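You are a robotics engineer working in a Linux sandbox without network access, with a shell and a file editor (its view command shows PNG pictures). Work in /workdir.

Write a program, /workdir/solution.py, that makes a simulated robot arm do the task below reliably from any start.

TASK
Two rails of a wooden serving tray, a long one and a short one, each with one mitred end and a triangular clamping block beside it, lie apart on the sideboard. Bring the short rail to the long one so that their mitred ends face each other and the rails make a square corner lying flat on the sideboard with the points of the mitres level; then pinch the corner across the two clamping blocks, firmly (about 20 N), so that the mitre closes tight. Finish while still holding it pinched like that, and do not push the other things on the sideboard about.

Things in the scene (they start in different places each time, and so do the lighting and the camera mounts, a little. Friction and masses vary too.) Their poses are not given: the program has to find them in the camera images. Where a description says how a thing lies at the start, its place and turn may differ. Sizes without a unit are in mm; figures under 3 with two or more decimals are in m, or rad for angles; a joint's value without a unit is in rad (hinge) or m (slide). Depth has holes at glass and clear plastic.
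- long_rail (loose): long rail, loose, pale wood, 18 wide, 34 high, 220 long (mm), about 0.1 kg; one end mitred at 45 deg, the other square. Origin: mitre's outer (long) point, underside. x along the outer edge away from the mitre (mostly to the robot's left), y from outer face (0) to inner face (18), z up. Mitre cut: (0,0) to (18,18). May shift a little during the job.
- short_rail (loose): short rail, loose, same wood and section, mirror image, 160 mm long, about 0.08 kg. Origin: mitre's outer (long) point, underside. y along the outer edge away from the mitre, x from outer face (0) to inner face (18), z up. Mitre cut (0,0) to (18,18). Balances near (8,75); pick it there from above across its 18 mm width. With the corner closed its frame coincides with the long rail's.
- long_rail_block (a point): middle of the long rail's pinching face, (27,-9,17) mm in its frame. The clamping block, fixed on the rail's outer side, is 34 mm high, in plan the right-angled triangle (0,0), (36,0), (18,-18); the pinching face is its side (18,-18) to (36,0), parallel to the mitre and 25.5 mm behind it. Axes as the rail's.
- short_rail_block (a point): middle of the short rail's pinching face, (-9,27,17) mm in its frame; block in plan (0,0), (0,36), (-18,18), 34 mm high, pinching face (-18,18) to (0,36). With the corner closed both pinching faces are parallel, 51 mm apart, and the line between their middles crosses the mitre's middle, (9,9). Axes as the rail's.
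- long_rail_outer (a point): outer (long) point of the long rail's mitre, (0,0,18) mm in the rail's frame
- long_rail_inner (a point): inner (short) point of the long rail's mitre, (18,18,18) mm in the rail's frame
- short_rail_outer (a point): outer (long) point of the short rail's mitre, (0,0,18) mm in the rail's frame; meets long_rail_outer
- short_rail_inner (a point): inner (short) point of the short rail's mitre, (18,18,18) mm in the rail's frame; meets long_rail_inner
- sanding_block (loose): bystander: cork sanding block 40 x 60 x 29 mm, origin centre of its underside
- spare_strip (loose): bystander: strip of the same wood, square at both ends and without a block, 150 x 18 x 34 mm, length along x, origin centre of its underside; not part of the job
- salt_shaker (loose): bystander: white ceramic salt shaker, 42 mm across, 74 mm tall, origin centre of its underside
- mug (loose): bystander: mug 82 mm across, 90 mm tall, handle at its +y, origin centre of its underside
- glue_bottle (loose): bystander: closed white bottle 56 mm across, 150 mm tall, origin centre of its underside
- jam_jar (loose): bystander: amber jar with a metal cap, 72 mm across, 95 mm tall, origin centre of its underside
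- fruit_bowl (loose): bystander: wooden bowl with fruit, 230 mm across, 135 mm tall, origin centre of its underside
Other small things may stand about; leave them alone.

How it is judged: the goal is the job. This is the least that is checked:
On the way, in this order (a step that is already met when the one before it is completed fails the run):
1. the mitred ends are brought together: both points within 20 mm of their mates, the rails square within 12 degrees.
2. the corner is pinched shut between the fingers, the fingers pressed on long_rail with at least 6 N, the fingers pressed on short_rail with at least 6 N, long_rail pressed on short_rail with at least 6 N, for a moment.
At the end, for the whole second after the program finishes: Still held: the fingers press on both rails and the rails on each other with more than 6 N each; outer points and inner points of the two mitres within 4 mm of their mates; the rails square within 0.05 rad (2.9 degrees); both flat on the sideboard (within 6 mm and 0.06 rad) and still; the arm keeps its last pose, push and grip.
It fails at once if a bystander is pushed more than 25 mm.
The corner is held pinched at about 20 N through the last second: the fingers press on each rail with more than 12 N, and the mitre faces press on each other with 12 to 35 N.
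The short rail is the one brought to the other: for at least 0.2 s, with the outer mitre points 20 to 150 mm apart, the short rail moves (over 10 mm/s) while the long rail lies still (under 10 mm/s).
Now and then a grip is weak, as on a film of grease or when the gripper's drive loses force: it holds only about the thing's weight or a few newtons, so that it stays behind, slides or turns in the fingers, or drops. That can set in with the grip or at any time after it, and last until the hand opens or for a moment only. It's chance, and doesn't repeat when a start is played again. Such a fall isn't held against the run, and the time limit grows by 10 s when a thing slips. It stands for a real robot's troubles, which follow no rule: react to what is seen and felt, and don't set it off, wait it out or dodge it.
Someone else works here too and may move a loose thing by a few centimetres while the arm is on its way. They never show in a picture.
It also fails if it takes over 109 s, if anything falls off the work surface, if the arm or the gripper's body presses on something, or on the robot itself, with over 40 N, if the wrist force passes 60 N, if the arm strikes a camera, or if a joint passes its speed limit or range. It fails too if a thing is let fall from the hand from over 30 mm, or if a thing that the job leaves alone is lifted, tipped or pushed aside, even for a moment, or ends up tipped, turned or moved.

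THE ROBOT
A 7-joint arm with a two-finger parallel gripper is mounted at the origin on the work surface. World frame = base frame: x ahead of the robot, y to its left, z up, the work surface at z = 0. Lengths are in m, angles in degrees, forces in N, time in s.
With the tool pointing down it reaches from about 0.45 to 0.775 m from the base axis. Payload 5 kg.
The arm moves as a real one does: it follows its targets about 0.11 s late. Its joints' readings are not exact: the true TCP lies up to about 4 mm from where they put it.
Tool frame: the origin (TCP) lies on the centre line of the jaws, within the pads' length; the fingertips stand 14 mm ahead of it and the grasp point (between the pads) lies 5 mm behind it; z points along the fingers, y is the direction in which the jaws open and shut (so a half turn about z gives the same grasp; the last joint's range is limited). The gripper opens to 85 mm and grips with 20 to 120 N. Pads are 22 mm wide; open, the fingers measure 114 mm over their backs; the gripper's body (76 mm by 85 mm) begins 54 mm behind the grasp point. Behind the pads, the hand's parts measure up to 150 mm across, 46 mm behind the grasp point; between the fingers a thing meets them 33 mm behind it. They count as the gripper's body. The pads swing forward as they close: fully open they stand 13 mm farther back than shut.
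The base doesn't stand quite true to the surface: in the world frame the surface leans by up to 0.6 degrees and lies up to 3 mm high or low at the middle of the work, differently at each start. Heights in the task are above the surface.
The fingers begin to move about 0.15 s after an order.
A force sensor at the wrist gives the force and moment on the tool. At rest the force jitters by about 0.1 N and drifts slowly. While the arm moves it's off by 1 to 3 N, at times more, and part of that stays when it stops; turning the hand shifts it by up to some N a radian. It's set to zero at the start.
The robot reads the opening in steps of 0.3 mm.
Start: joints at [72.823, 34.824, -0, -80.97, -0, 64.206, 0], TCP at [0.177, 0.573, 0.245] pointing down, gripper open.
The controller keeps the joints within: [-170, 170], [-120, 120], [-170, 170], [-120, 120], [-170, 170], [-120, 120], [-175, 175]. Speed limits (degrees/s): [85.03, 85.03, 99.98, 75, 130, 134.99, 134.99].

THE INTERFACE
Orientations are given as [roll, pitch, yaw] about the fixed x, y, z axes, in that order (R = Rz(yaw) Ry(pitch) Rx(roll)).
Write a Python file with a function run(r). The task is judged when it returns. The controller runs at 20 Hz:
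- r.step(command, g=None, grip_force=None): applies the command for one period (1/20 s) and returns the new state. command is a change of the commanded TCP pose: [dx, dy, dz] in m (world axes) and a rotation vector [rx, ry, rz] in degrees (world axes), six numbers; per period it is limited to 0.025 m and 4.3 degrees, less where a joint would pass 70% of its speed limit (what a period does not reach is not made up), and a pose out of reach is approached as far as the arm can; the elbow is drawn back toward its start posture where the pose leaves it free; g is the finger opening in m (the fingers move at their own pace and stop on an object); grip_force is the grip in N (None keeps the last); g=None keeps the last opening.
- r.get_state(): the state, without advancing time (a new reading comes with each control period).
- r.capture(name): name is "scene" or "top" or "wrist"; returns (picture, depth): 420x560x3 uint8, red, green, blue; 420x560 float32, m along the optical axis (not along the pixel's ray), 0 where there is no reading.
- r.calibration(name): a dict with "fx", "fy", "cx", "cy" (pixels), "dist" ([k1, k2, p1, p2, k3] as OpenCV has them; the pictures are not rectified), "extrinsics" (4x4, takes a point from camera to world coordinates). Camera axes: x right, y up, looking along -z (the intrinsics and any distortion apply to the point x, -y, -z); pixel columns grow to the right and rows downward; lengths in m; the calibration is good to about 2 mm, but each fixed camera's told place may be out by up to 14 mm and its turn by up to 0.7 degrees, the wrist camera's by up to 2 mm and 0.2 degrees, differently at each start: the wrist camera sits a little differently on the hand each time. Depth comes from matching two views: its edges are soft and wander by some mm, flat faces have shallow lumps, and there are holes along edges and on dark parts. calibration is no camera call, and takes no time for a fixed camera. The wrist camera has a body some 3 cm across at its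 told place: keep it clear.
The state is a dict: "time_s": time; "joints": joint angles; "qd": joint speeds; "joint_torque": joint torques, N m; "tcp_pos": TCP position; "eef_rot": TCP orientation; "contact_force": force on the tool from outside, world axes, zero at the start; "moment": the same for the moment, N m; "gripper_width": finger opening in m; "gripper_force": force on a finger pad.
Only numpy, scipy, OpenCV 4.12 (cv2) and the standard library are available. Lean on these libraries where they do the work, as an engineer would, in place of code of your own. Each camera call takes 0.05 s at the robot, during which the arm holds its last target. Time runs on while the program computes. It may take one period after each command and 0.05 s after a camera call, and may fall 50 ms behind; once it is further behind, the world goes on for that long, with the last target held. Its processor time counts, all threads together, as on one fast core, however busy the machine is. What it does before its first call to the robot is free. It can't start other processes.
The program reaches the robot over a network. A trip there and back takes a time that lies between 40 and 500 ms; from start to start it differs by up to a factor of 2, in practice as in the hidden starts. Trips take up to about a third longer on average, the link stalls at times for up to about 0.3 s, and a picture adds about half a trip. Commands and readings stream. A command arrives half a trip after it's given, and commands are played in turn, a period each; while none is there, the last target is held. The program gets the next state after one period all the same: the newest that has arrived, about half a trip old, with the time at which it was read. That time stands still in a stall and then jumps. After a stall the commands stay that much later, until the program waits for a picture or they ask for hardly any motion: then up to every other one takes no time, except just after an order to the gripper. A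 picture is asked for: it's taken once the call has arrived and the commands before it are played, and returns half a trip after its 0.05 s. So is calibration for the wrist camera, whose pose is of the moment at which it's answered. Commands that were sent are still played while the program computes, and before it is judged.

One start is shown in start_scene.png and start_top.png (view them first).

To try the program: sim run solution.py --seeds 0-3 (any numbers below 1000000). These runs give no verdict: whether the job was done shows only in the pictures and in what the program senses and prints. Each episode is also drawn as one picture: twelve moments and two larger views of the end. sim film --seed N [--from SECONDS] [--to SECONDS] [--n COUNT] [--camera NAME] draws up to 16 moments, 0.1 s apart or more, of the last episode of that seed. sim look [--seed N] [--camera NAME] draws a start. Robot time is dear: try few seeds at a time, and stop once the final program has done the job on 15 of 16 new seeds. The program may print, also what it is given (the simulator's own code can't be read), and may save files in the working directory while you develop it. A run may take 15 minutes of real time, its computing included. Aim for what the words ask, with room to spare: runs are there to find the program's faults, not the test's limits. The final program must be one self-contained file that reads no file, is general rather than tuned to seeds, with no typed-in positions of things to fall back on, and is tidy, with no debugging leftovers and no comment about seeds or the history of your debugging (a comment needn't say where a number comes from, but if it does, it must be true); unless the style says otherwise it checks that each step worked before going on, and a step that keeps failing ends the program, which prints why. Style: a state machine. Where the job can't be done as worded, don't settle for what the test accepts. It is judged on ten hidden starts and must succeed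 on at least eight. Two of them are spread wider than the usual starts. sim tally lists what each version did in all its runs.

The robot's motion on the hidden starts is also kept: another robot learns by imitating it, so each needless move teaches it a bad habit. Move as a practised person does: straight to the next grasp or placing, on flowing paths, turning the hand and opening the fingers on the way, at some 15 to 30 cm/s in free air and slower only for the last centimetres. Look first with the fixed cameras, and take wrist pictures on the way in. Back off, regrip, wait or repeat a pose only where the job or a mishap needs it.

View /workdir/start_scene.png

View /workdir/start_top.png

```bash
cd /workdir; ls -la; sim --help; nproc; python3 -V; python3 -c "import matplotlib"
```

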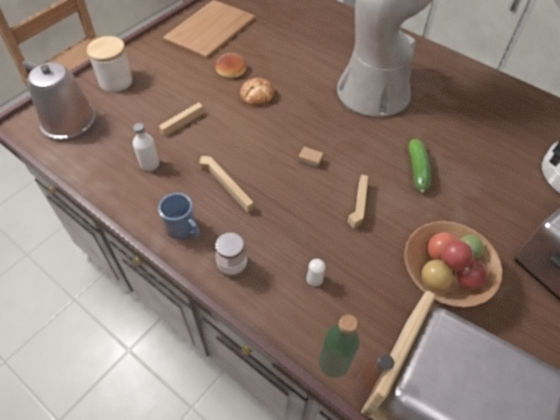

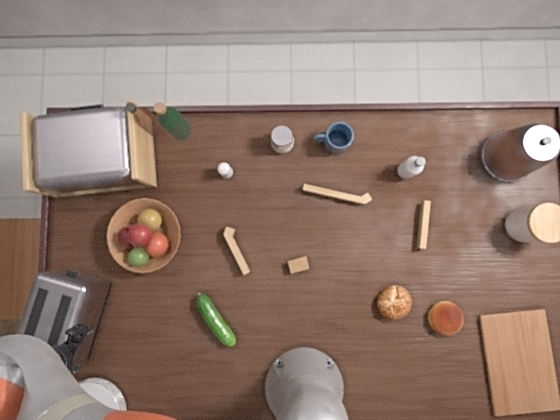

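```text
total 640
drwxr-xr-x  3 agent agent   4096 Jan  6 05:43 .
drwxr-xr-x 23 root  root    4096 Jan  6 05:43 ..
drwxr-xr-x  2 agent agent   4096 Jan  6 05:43 pics
-rw-r--r--  1 agent agent 305739 Jan  1  1970 start_scene.png
-rw-r--r--  1 agent agent 333686 Jan  1  1970 start_top.png
usage: sim [-h] {run,look,film,tally} ...

positional arguments:
  {run,look,film,tally}

options:
  -h, --help            show this help message and exit
4
Python 3.13.15
Traceback (most recent call last):
  File "<string>", line 1, in <module>
    import matplotlib
ModuleNotFoundError: No module named 'matplotlib'
```

```bash
cd /workdir; for c in run look film tally; do sim $c --help; done; ls pics; python3 -c "import cv2,scipy,numpy;print(cv2.__version__,scipy.__version__,numpy.__version__)"
```

```text
usage: sim run [-h] [--seeds SEEDS] [--film] program

positional arguments:
  program

options:
  -h, --help     show this help message and exit
  --seeds SEEDS
  --film
usage: sim look [-h] [--seed SEED] [--camera CAMERA]

options:
  -h, --help       show this help message and exit
  --seed SEED
  --camera CAMERA
usage: sim film [-h] [--seed SEED] [--from START] [--to STOP] [--n N]
                [--camera CAMERA]

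options:
  -h, --help       show this help message and exit
  --seed SEED
  --from START
  --to STOP
  --n N
  --camera CAMERA
usage: sim tally [-h] [program]

positional arguments:
  program

options:
  -h, --help  show this help message and exit
4.12.0 1.16.1 2.3.5
```

```bash
cd /workdir; mkdir -p data; cat > probe0.py <<'E'
import numpy as np, pickle, time, os
def run(r):
    d={}
    s=r.get_state(); print(s)
    for n in ("top","scene","wrist"):
        c=r.calibration(n); im,dp=r.capture(n); d[n]=(im,dp,c); print(n,c, r.get_state()["time_s"])
    d["s"]=s
    k=len(os.listdir("data"))
    pickle.dump(d,open("data/start_%d_%d.pkl"%(k,os.getpid()),"wb"))
E
sim run probe0.py --seeds 0-0; ls data pics
```

```text
seed 0: ran (2.55 s)
  peaks (forces smoothed over 0.04 s; joint_speed as a share of its limit): {'wrist_N': 0.03, 'joint_speed': 0.0}
  printed:
    {'time_s': 0.0, 'joints': array([ 7.28212140e+01,  3.48234197e+01,  3.29637620e-03, -8.09697176e+01,
           -3.04466674e-06,  6.42011846e+01,  3.26170107e-03]), 'qd': array([-0.03929062, -0.01785342, -0.03933613,  0.00804032,  0.04061971,
            0.10855166,  0.00211923]), 'joint_torque': array([-1.45642336e-01, -5.85500136e+01, -4.79915868e-01,  2.38070319e+01,
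           -6.42623501e-01,  2.23544468e-02,  2.85850401e-02]), 'tcp_pos': array([0.17718705, 0.57325867, 0.24533536]), 'eef_rot': array([-1.79998120e+02, -5.67809096e-03,  7.28206595e+01]), 'contact_force': array([0., 0., 0.]), 'moment': array([-0.00136607, -0.00088362, -0.00205479]), 'gripper_force': 0.0, 'gripper_width': 0.08552599999999999}
    top {'fx': 399.6924336739226, 'fy': 399.6924336739226, 'cx': 278.362380149838, 'cy': 204.76798104710693, 'dist': array([-0.00159753,  0.        ,  0.        ,  0.        ,  0.        ]), 'extrinsics': array([[-0.01302213,  0.99279318, -0.11913073,  0.43598363],
           [-0.99990476, -0.01347392, -0.00298767,  0.04518987],
           [-0.00457129,  0.11908048,  0.99287408,  1.29655686],
           [ 0.        ,  0.        ,  0.        ,  1.        ]])} 0.25
    scene {'fx': 469.9625372522462, 'fy': 469.9625372522462, 'cx': 277.6952542351565, 'cy': 204.68212472479033, 'dist': array([-0.05600665,  0.        ,  0.        ,  0.        ,  0.        ]), 'extrinsics': array([[-0.59002771, -0.65694877,  0.46934594,  1.13954977],
           [ 0.80717912, -0.49303353,  0.32462255,  0.46757195],
           [ 0.0181429 ,  0.57038254,  0.82117878,  1.05669295],
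           [ 0.        ,  0.        ,  0.        ,  1.        ]])} 0.5917
    wrist {'fx': 452.33731248878485, 'fy': 452.33731248878485, 'cx': 279.3983422989224, 'cy': 215.87965213024685, 'dist': array([-0.00337938,  0.        ,  0.        ,  0.        ,  0.        ]), 'extrinsics': array([[ 9.55583666e-01,  2.83616255e-01,  8.01353718e-02,
             1.93312950e-01],
           [-2.94719635e-01,  9.19987542e-01,  2.58385873e-01,
             6.38999337e-01],
           [-4.41109872e-04, -2.70526788e-01,  9.62712347e-01,
             3.74334277e-01],
           [ 0.00000000e+00,  0.00000000e+00,  0.00000000e+00,
             1.00000000e+00]])} 1.1333
1 run
data:
start_0_901.pkl

pics:
```

```bash
cd /workdir; sed -i 's/print(s)/pass/; s/; print(n,c, r.get_state()\["time_s"\])//' probe0.py; sim run probe0.py --seeds 1-7; ls data . ; cat > v.py <<'E'
import pickle,glob,cv2,numpy as np
fs=sorted(glob.glob('data/start_*'))
ims=[pickle.load(open(f,'rb'))['top'][0] for f in fs]
d=pickle.load(open(fs[0],'rb'))
ims.append(d['wrist'][0])
while len(ims)%3: ims.append(ims[0]*0)
cv2.imwrite('v.png',np.vstack([np.hstack(ims[i:i+3]) for i in range(0,len(ims),3)])[:,:,::-1])
E
python3 v.py
```

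View /workdir/v.png

```text
seed 1: ran (2.66 s)
  peaks (forces smoothed over 0.04 s; joint_speed as a share of its limit): {'wrist_N': 0.03, 'joint_speed': 0.0}
seed 2: ran (2.56 s)
  peaks (forces smoothed over 0.04 s; joint_speed as a share of its limit): {'wrist_N': 0.03, 'joint_speed': 0.0}
seed 3: ran (2.83 s)
  peaks (forces smoothed over 0.04 s; joint_speed as a share of its limit): {'wrist_N': 0.03, 'joint_speed': 0.0}
seed 4: ran (2.4 s)
  peaks (forces smoothed over 0.04 s; joint_speed as a share of its limit): {'wrist_N': 0.03, 'joint_speed': 0.0}
seed 5: ran (2.32 s)
  peaks (forces smoothed over 0.04 s; joint_speed as a share of its limit): {'wrist_N': 0.02, 'joint_speed': 0.0}
seed 6: ran (2.68 s)
  peaks (forces smoothed over 0.04 s; joint_speed as a share of its limit): {'wrist_N': 0.03, 'joint_speed': 0.0}
seed 7: ran (2.48 s)
  peaks (forces smoothed over 0.04 s; joint_speed as a share of its limit): {'wrist_N': 0.03, 'joint_speed': 0.0}
7 run
.:
data
pics
probe0.py
start_scene.png
start_top.png

data:
start_0_901.pkl
start_1_1071.pkl
start_2_1069.pkl
start_3_1072.pkl
start_4_1073.pkl
start_5_1649.pkl
start_6_1655.pkl
start_7_1652.pkl
```

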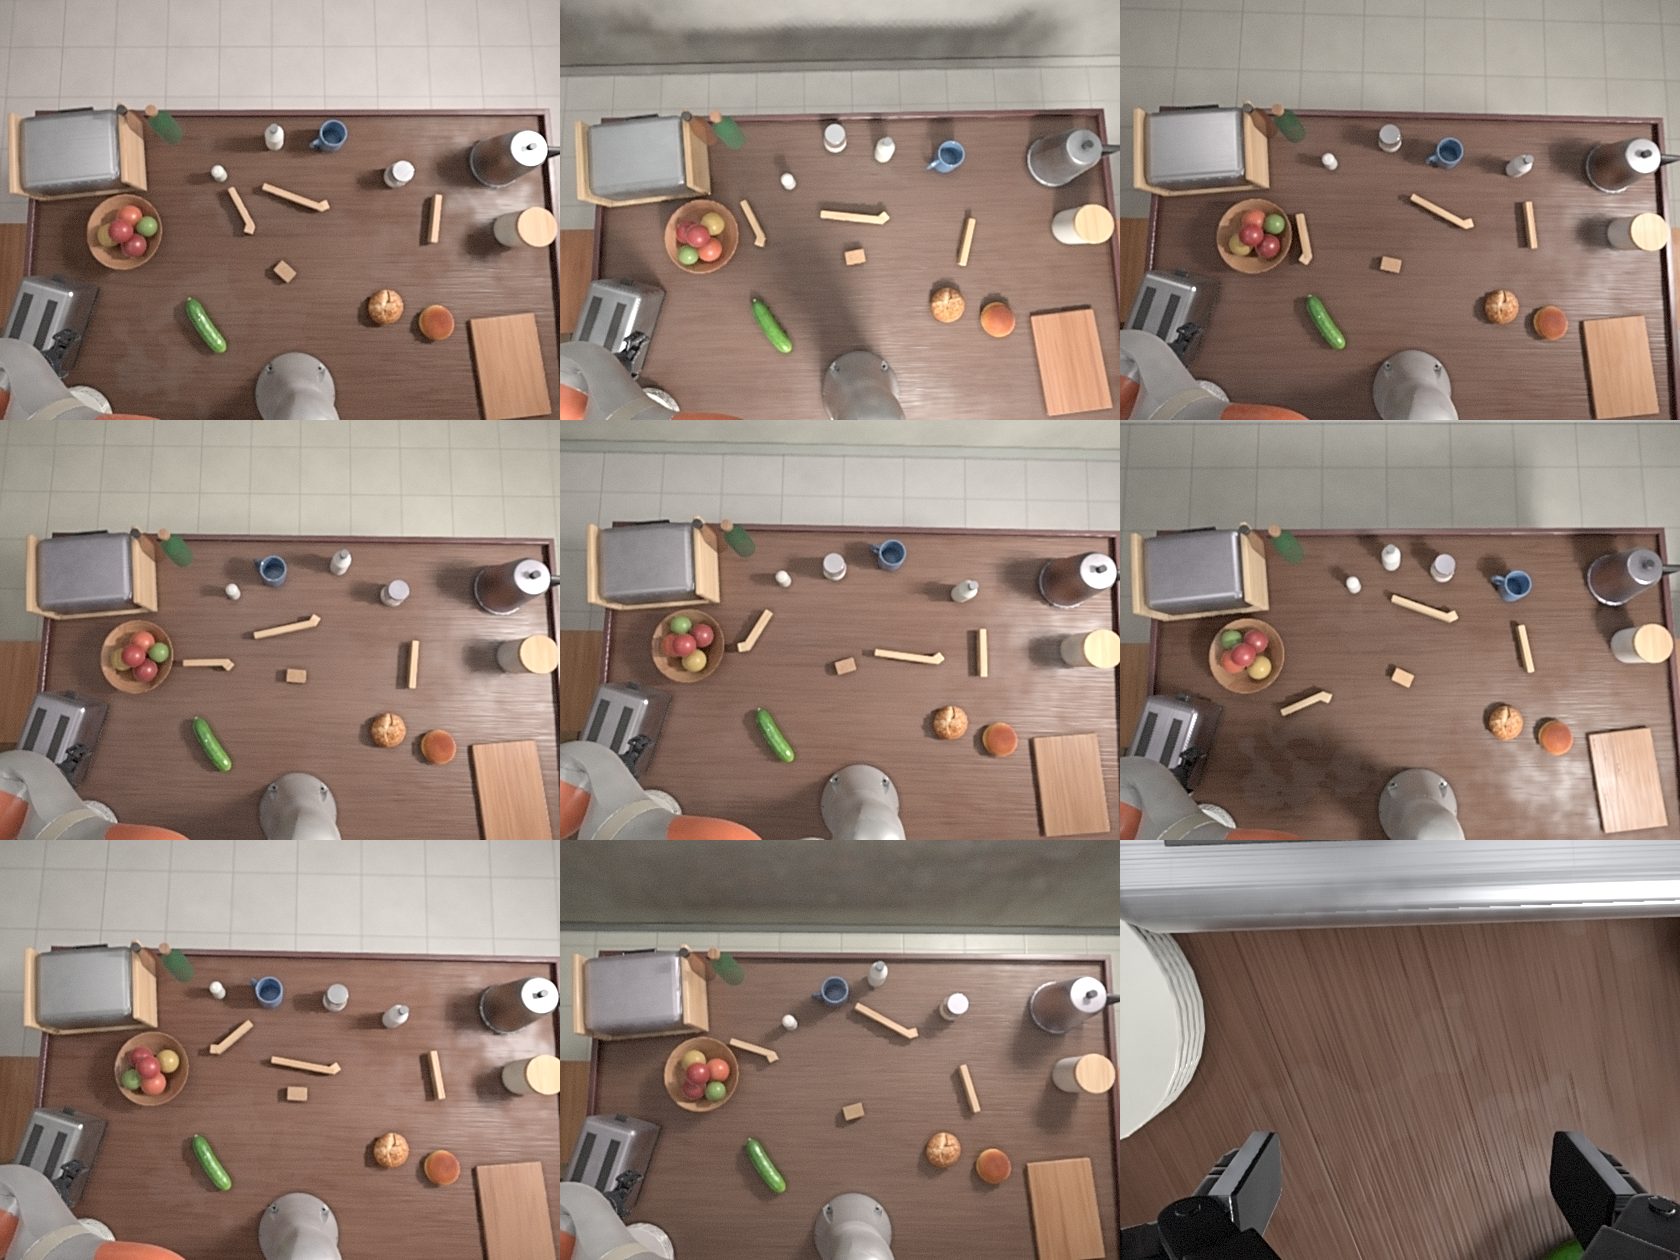

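```bash
cd /workdir; cat > lib.py <<'E'
import numpy as np, cv2
def cloud(dp,c):
    h,w=dp.shape
    u,v=np.meshgrid(np.arange(w,dtype=np.float32),np.arange(h,dtype=np.float32))
    K=np.array([[c['fx'],0,c['cx']],[0,c['fy'],c['cy']],[0,0,1]])
    n=cv2.undistortPoints(np.stack([u,v],-1).reshape(-1,1,2),K,np.array(c['dist'])).reshape(h,w,2)
    p=np.stack([n[...,0]*dp,-n[...,1]*dp,-dp],-1)
    E=c['extrinsics']
    return p@E[:3,:3].T+E[:3,3]
E
cat > v.py <<'E'
import pickle,glob,cv2,numpy as np
from lib import *
fs=sorted(glob.glob('data/start_*'))
rows=[]
for f in fs:
    d=pickle.load(open(f,'rb'))
    for n in ('top','scene'):
        im,dp,c=d[n]; P=cloud(dp,c)
        m=(dp>0)&(P[...,0]>.25)&(P[...,0]<.8)&(abs(P[...,1])<.4)&(abs(P[...,2])<.025)
        Q=P[m]
        for i in range(5):
            A=np.c_[Q[:,:2]-[.55,0],np.ones(len(Q))]; k=np.linalg.lstsq(A,Q[:,2],rcond=None)[0]; e=Q[:,2]-A@k; Q=Q[abs(e)<2.5*e.std()]
        print(f,n,k.round(4),e.std().round(4))
        if f in (fs[2],):
            H=P[...,2]-((P[...,0]-.55)*k[0]+P[...,1]*k[1]+k[2])
            col=cv2.applyColorMap(np.clip((H+.01)/.13*255,0,255).astype(np.uint8),cv2.COLORMAP_TURBO); col[dp==0]=0
            sl=(slice(110,310),slice(80,440)) if n=='top' else (slice(110,310),slice(140,500))
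            rows.append(cv2.resize(np.hstack([im[sl][:,:,::-1],col[sl]]),None,fx=2.5,fy=2.5,interpolation=cv2.INTER_NEAREST))
cv2.imwrite('v.png',np.vstack(rows))
E
python3 v.py
```

View /workdir/v.png

```text
data/start_0_901.pkl top [-0.0027  0.0075  0.0022] 0.0033
data/start_0_901.pkl scene [-0.009   0.0141  0.0108] 0.0031
data/start_1_1071.pkl top [-0.0127  0.0093 -0.0048] 0.0036
data/start_1_1071.pkl scene [-0.0056  0.0045 -0.0149] 0.0029
data/start_2_1069.pkl top [0.007  0.0106 0.0107] 0.0034
data/start_2_1069.pkl scene [ 0.0003  0.0164 -0.0132] 0.0032
data/start_3_1072.pkl top [-0.0108  0.0001 -0.0149] 0.0034
data/start_3_1072.pkl scene [-0.012  -0.0018  0.0104] 0.0031
data/start_4_1073.pkl top [ 0.0069 -0.0051  0.0004] 0.0034
data/start_4_1073.pkl scene [ 0.0137 -0.0021 -0.0058] 0.003
data/start_5_1649.pkl top [ 0.0001  0.0077 -0.0025] 0.0034
data/start_5_1649.pkl scene [-0.0063  0.0027  0.0019] 0.0031
data/start_6_1655.pkl top [ 0.0145  0.008  -0.0046] 0.0033
data/start_6_1655.pkl scene [-0.0034  0.012   0.0057] 0.003
data/start_7_1652.pkl top [-0.0061 -0.0076  0.0078] 0.0034
data/start_7_1652.pkl scene [-0.0049  0.001   0.0053] 0.0031
```

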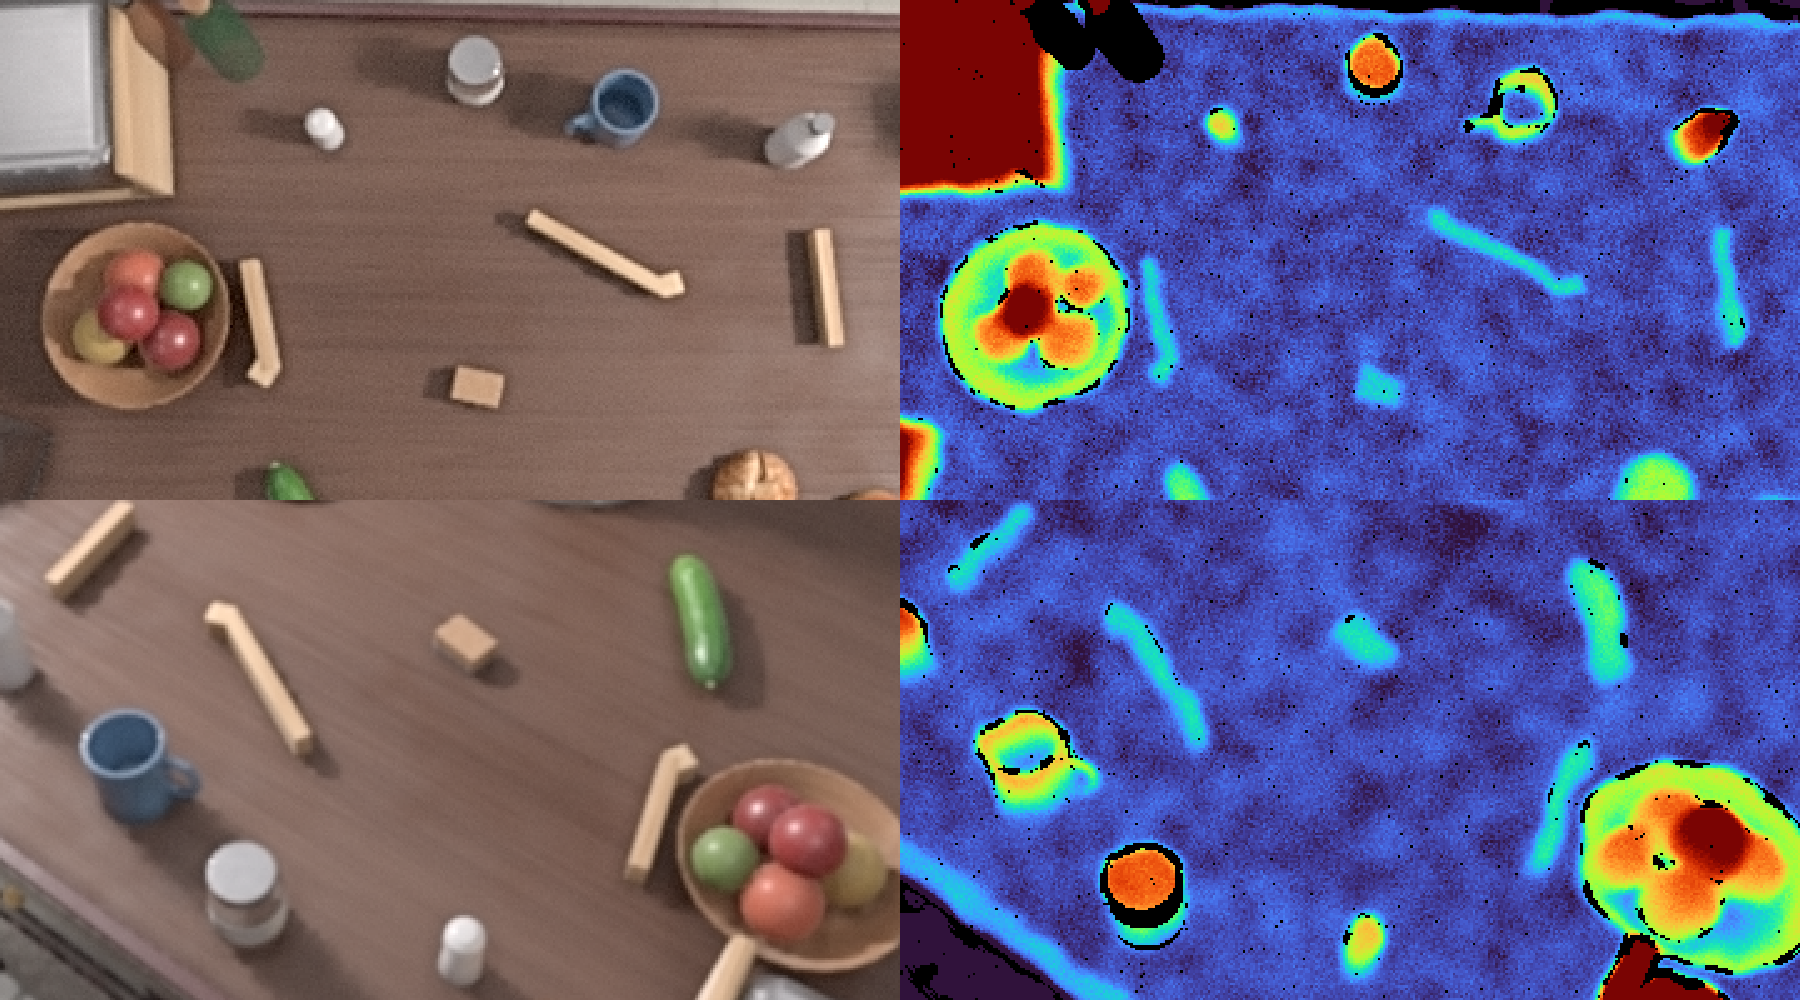

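```bash
cd /workdir; cat > coarse.py <<'E'
import numpy as np, cv2, time
from lib import cloud
H=0.034
LONG=np.array([(0,0),(18,-18),(36,0),(220,0),(220,18),(18,18)])*1e-3
SHORT=np.array([(0,0),(18,18),(18,160),(0,160),(0,36),(-18,18)])*1e-3
BL={'l':np.array([(0,0),(18,-18),(36,0)])*1e-3,'s':np.array([(0,0),(0,36),(-18,18)])*1e-3}
def plane(P,dp):
    Q=P[::4,::4][dp[::4,::4]>0]; Q=Q[(abs(Q[:,2])<.025)&(np.hypot(Q[:,0]-.5,Q[:,1])<.45)]
    for i in range(5):
        A=np.c_[Q[:,:2],np.ones(len(Q))]; k=np.linalg.lstsq(A,Q[:,2],rcond=None)[0]; e=Q[:,2]-A@k; Q=Q[abs(e)<2.5*e.std()]
    return k
def proj(X,c):
    E=c['extrinsics']; p=(X-E[:3,3])@E[:3,:3]; n=np.stack([p[...,0],-p[...,1]],-1)/-p[...,2:]
    n=n*(1+c['dist'][0]*(n**2).sum(-1,keepdims=True))
    return n*[c['fx'],c['fy']]+[c['cx'],c['cy']]
def find(im,dp,c):
    P=cloud(dp,c); k=plane(P,dp); h=P[...,2]-P[...,:2]@k[:2]-k[2]; h[dp==0]=np.nan
    f=im.astype(np.float32)@np.float32([1,1,-1.5])
    tab=np.median(f[abs(h)<.005])
    g=.003; xs=np.arange(.2,.9,g); ys=np.arange(-.5,.6,g)
    X,Y=np.meshgrid(xs,ys); uv=proj(np.stack([X,Y,X*k[0]+Y*k[1]+k[2]+H],-1),c).astype(np.float32)
    F=cv2.remap(f,uv,None,cv2.INTER_LINEAR); Hh=cv2.remap(h.astype(np.float32),uv,None,cv2.INTER_NEAREST)
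    Ev=np.clip((F/tab-1.5)/.25,-1,1); Ev[(Hh<.012)|(Hh>.05)]=-1
    out={}
    for n,poly in (('l',LONG),('s',SHORT)):
        best=[]
        mid=(poly.max(0)+poly.min(0))/2; R=int(.13/g)
        for a in np.radians(np.arange(0,360,4)):
            Rm=np.array([[np.cos(a),-np.sin(a)],[np.sin(a),np.cos(a)]])
            T=np.zeros((2*R+1,)*2,np.uint8); B=T.copy()
            cv2.fillPoly(T,[np.int32(((poly-mid)@Rm.T/g+R)*16)],1,shift=4); cv2.fillPoly(B,[np.int32(((BL[n]-mid)@Rm.T/g+R)*16)],1,shift=4)
            ring=cv2.dilate(T,np.ones((5,5)))-T
            K=T.astype(np.float32)+2*B-.5*ring; K/=abs(K).sum()
            S=cv2.filter2D(Ev.astype(np.float32),-1,K); _,m,_,l=cv2.minMaxLoc(S)
            best.append((m,np.array([xs[l[0]],ys[l[1]]])-Rm@mid,a))
        best.sort(key=lambda b:-b[0]); b=best[0]
        sec=[q for q in best if np.linalg.norm(q[1]-b[1])>.04][0]
        out[n]=(b,sec[0])
    return out,Ev,tab
if __name__=='__main__':
    import glob,pickle
    ims=[]
    for fn in sorted(glob.glob('data/start_*')):
        d=pickle.load(open(fn,'rb'))
        for cam in('top','scene'):
            t=time.time(); o,Ev,tab=find(*d[cam])
            print(cam,round(tab),[(n,round(b[0],2),round(s,2),b[1].round(3),round(np.degrees(b[2]))) for n,(b,s) in o.items()],round(time.time()-t,2))
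            ims.append(((Ev+1)*127).astype(np.uint8))
    cv2.imwrite('v.png',np.vstack([np.hstack(ims[:8]),np.hstack(ims[8:])]))
E
python3 coarse.py
```

View /workdir/v.png

```text
top 94 [('l', 0.77, 0.51, array([ 0.576, -0.11 ]), 68), ('s', 0.69, 0.6, array([0.5  , 0.132]), 300)] 1.07
scene 74 [('l', 0.84, 0.62, array([ 0.558, -0.11 ]), 68), ('s', 0.72, 0.67, array([0.485, 0.135]), 300)] 0.98
top 111 [('l', 0.71, 0.48, array([ 0.531, -0.087]), 84), ('s', 0.56, 0.56, array([ 0.37 , -0.312]), 260)] 0.77
scene 83 [('l', 0.8, 0.61, array([ 0.546, -0.105]), 84), ('s', 0.63, 0.63, array([ 0.536, -0.073]), 356)] 0.91
top 93 [('l', 0.69, 0.51, array([ 0.523, -0.187]), 60), ('s', 0.8, 0.64, array([0.401, 0.342]), 284)] 0.98
scene 90 [('l', 0.81, 0.59, array([ 0.508, -0.175]), 60), ('s', 0.84, 0.66, array([0.383, 0.354]), 284)] 0.8
top 103 [('l', 0.66, 0.45, array([ 0.605, -0.064]), 104), ('s', 0.55, 0.55, array([ 0.381, -0.356]), 268)] 0.73
scene 91 [('l', 0.72, 0.49, array([ 0.608, -0.067]), 104), ('s', 0.69, 0.59, array([0.455, 0.212]), 4)] 0.74
top 111 [('l', 0.66, 0.43, array([ 0.465, -0.27 ]), 84), ('s', 0.68, 0.5, array([0.47 , 0.383]), 240)] 0.72
scene 96 [('l', 0.77, 0.57, array([ 0.471, -0.258]), 84), ('s', 0.75, 0.65, array([0.473, 0.387]), 244)] 0.76
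top 103 [('l', 0.69, 0.43, array([ 0.588, -0.137]), 68), ('s', 0.59, 0.58, array([ 0.412, -0.358]), 280)] 0.91
scene 91 [('l', 0.73, 0.52, array([ 0.604, -0.146]), 72), ('s', 0.68, 0.6, array([0.359, 0.258]), 24)] 0.71
top 106 [('l', 0.66, 0.42, array([ 0.508, -0.125]), 80), ('s', 0.67, 0.48, array([0.546, 0.287]), 224)] 0.72
scene 92 [('l', 0.72, 0.57, array([ 0.499, -0.11 ]), 80), ('s', 0.73, 0.6, array([0.54 , 0.299]), 224)] 0.77
top 95 [('l', 0.75, 0.5, array([ 0.616, -0.205]), 60), ('s', 0.63, 0.6, array([0.541, 0.239]), 344)] 0.74
scene 90 [('l', 0.79, 0.58, array([ 0.637, -0.196]), 60), ('s', 0.77, 0.69, array([0.556, 0.245]), 344)] 0.69
```

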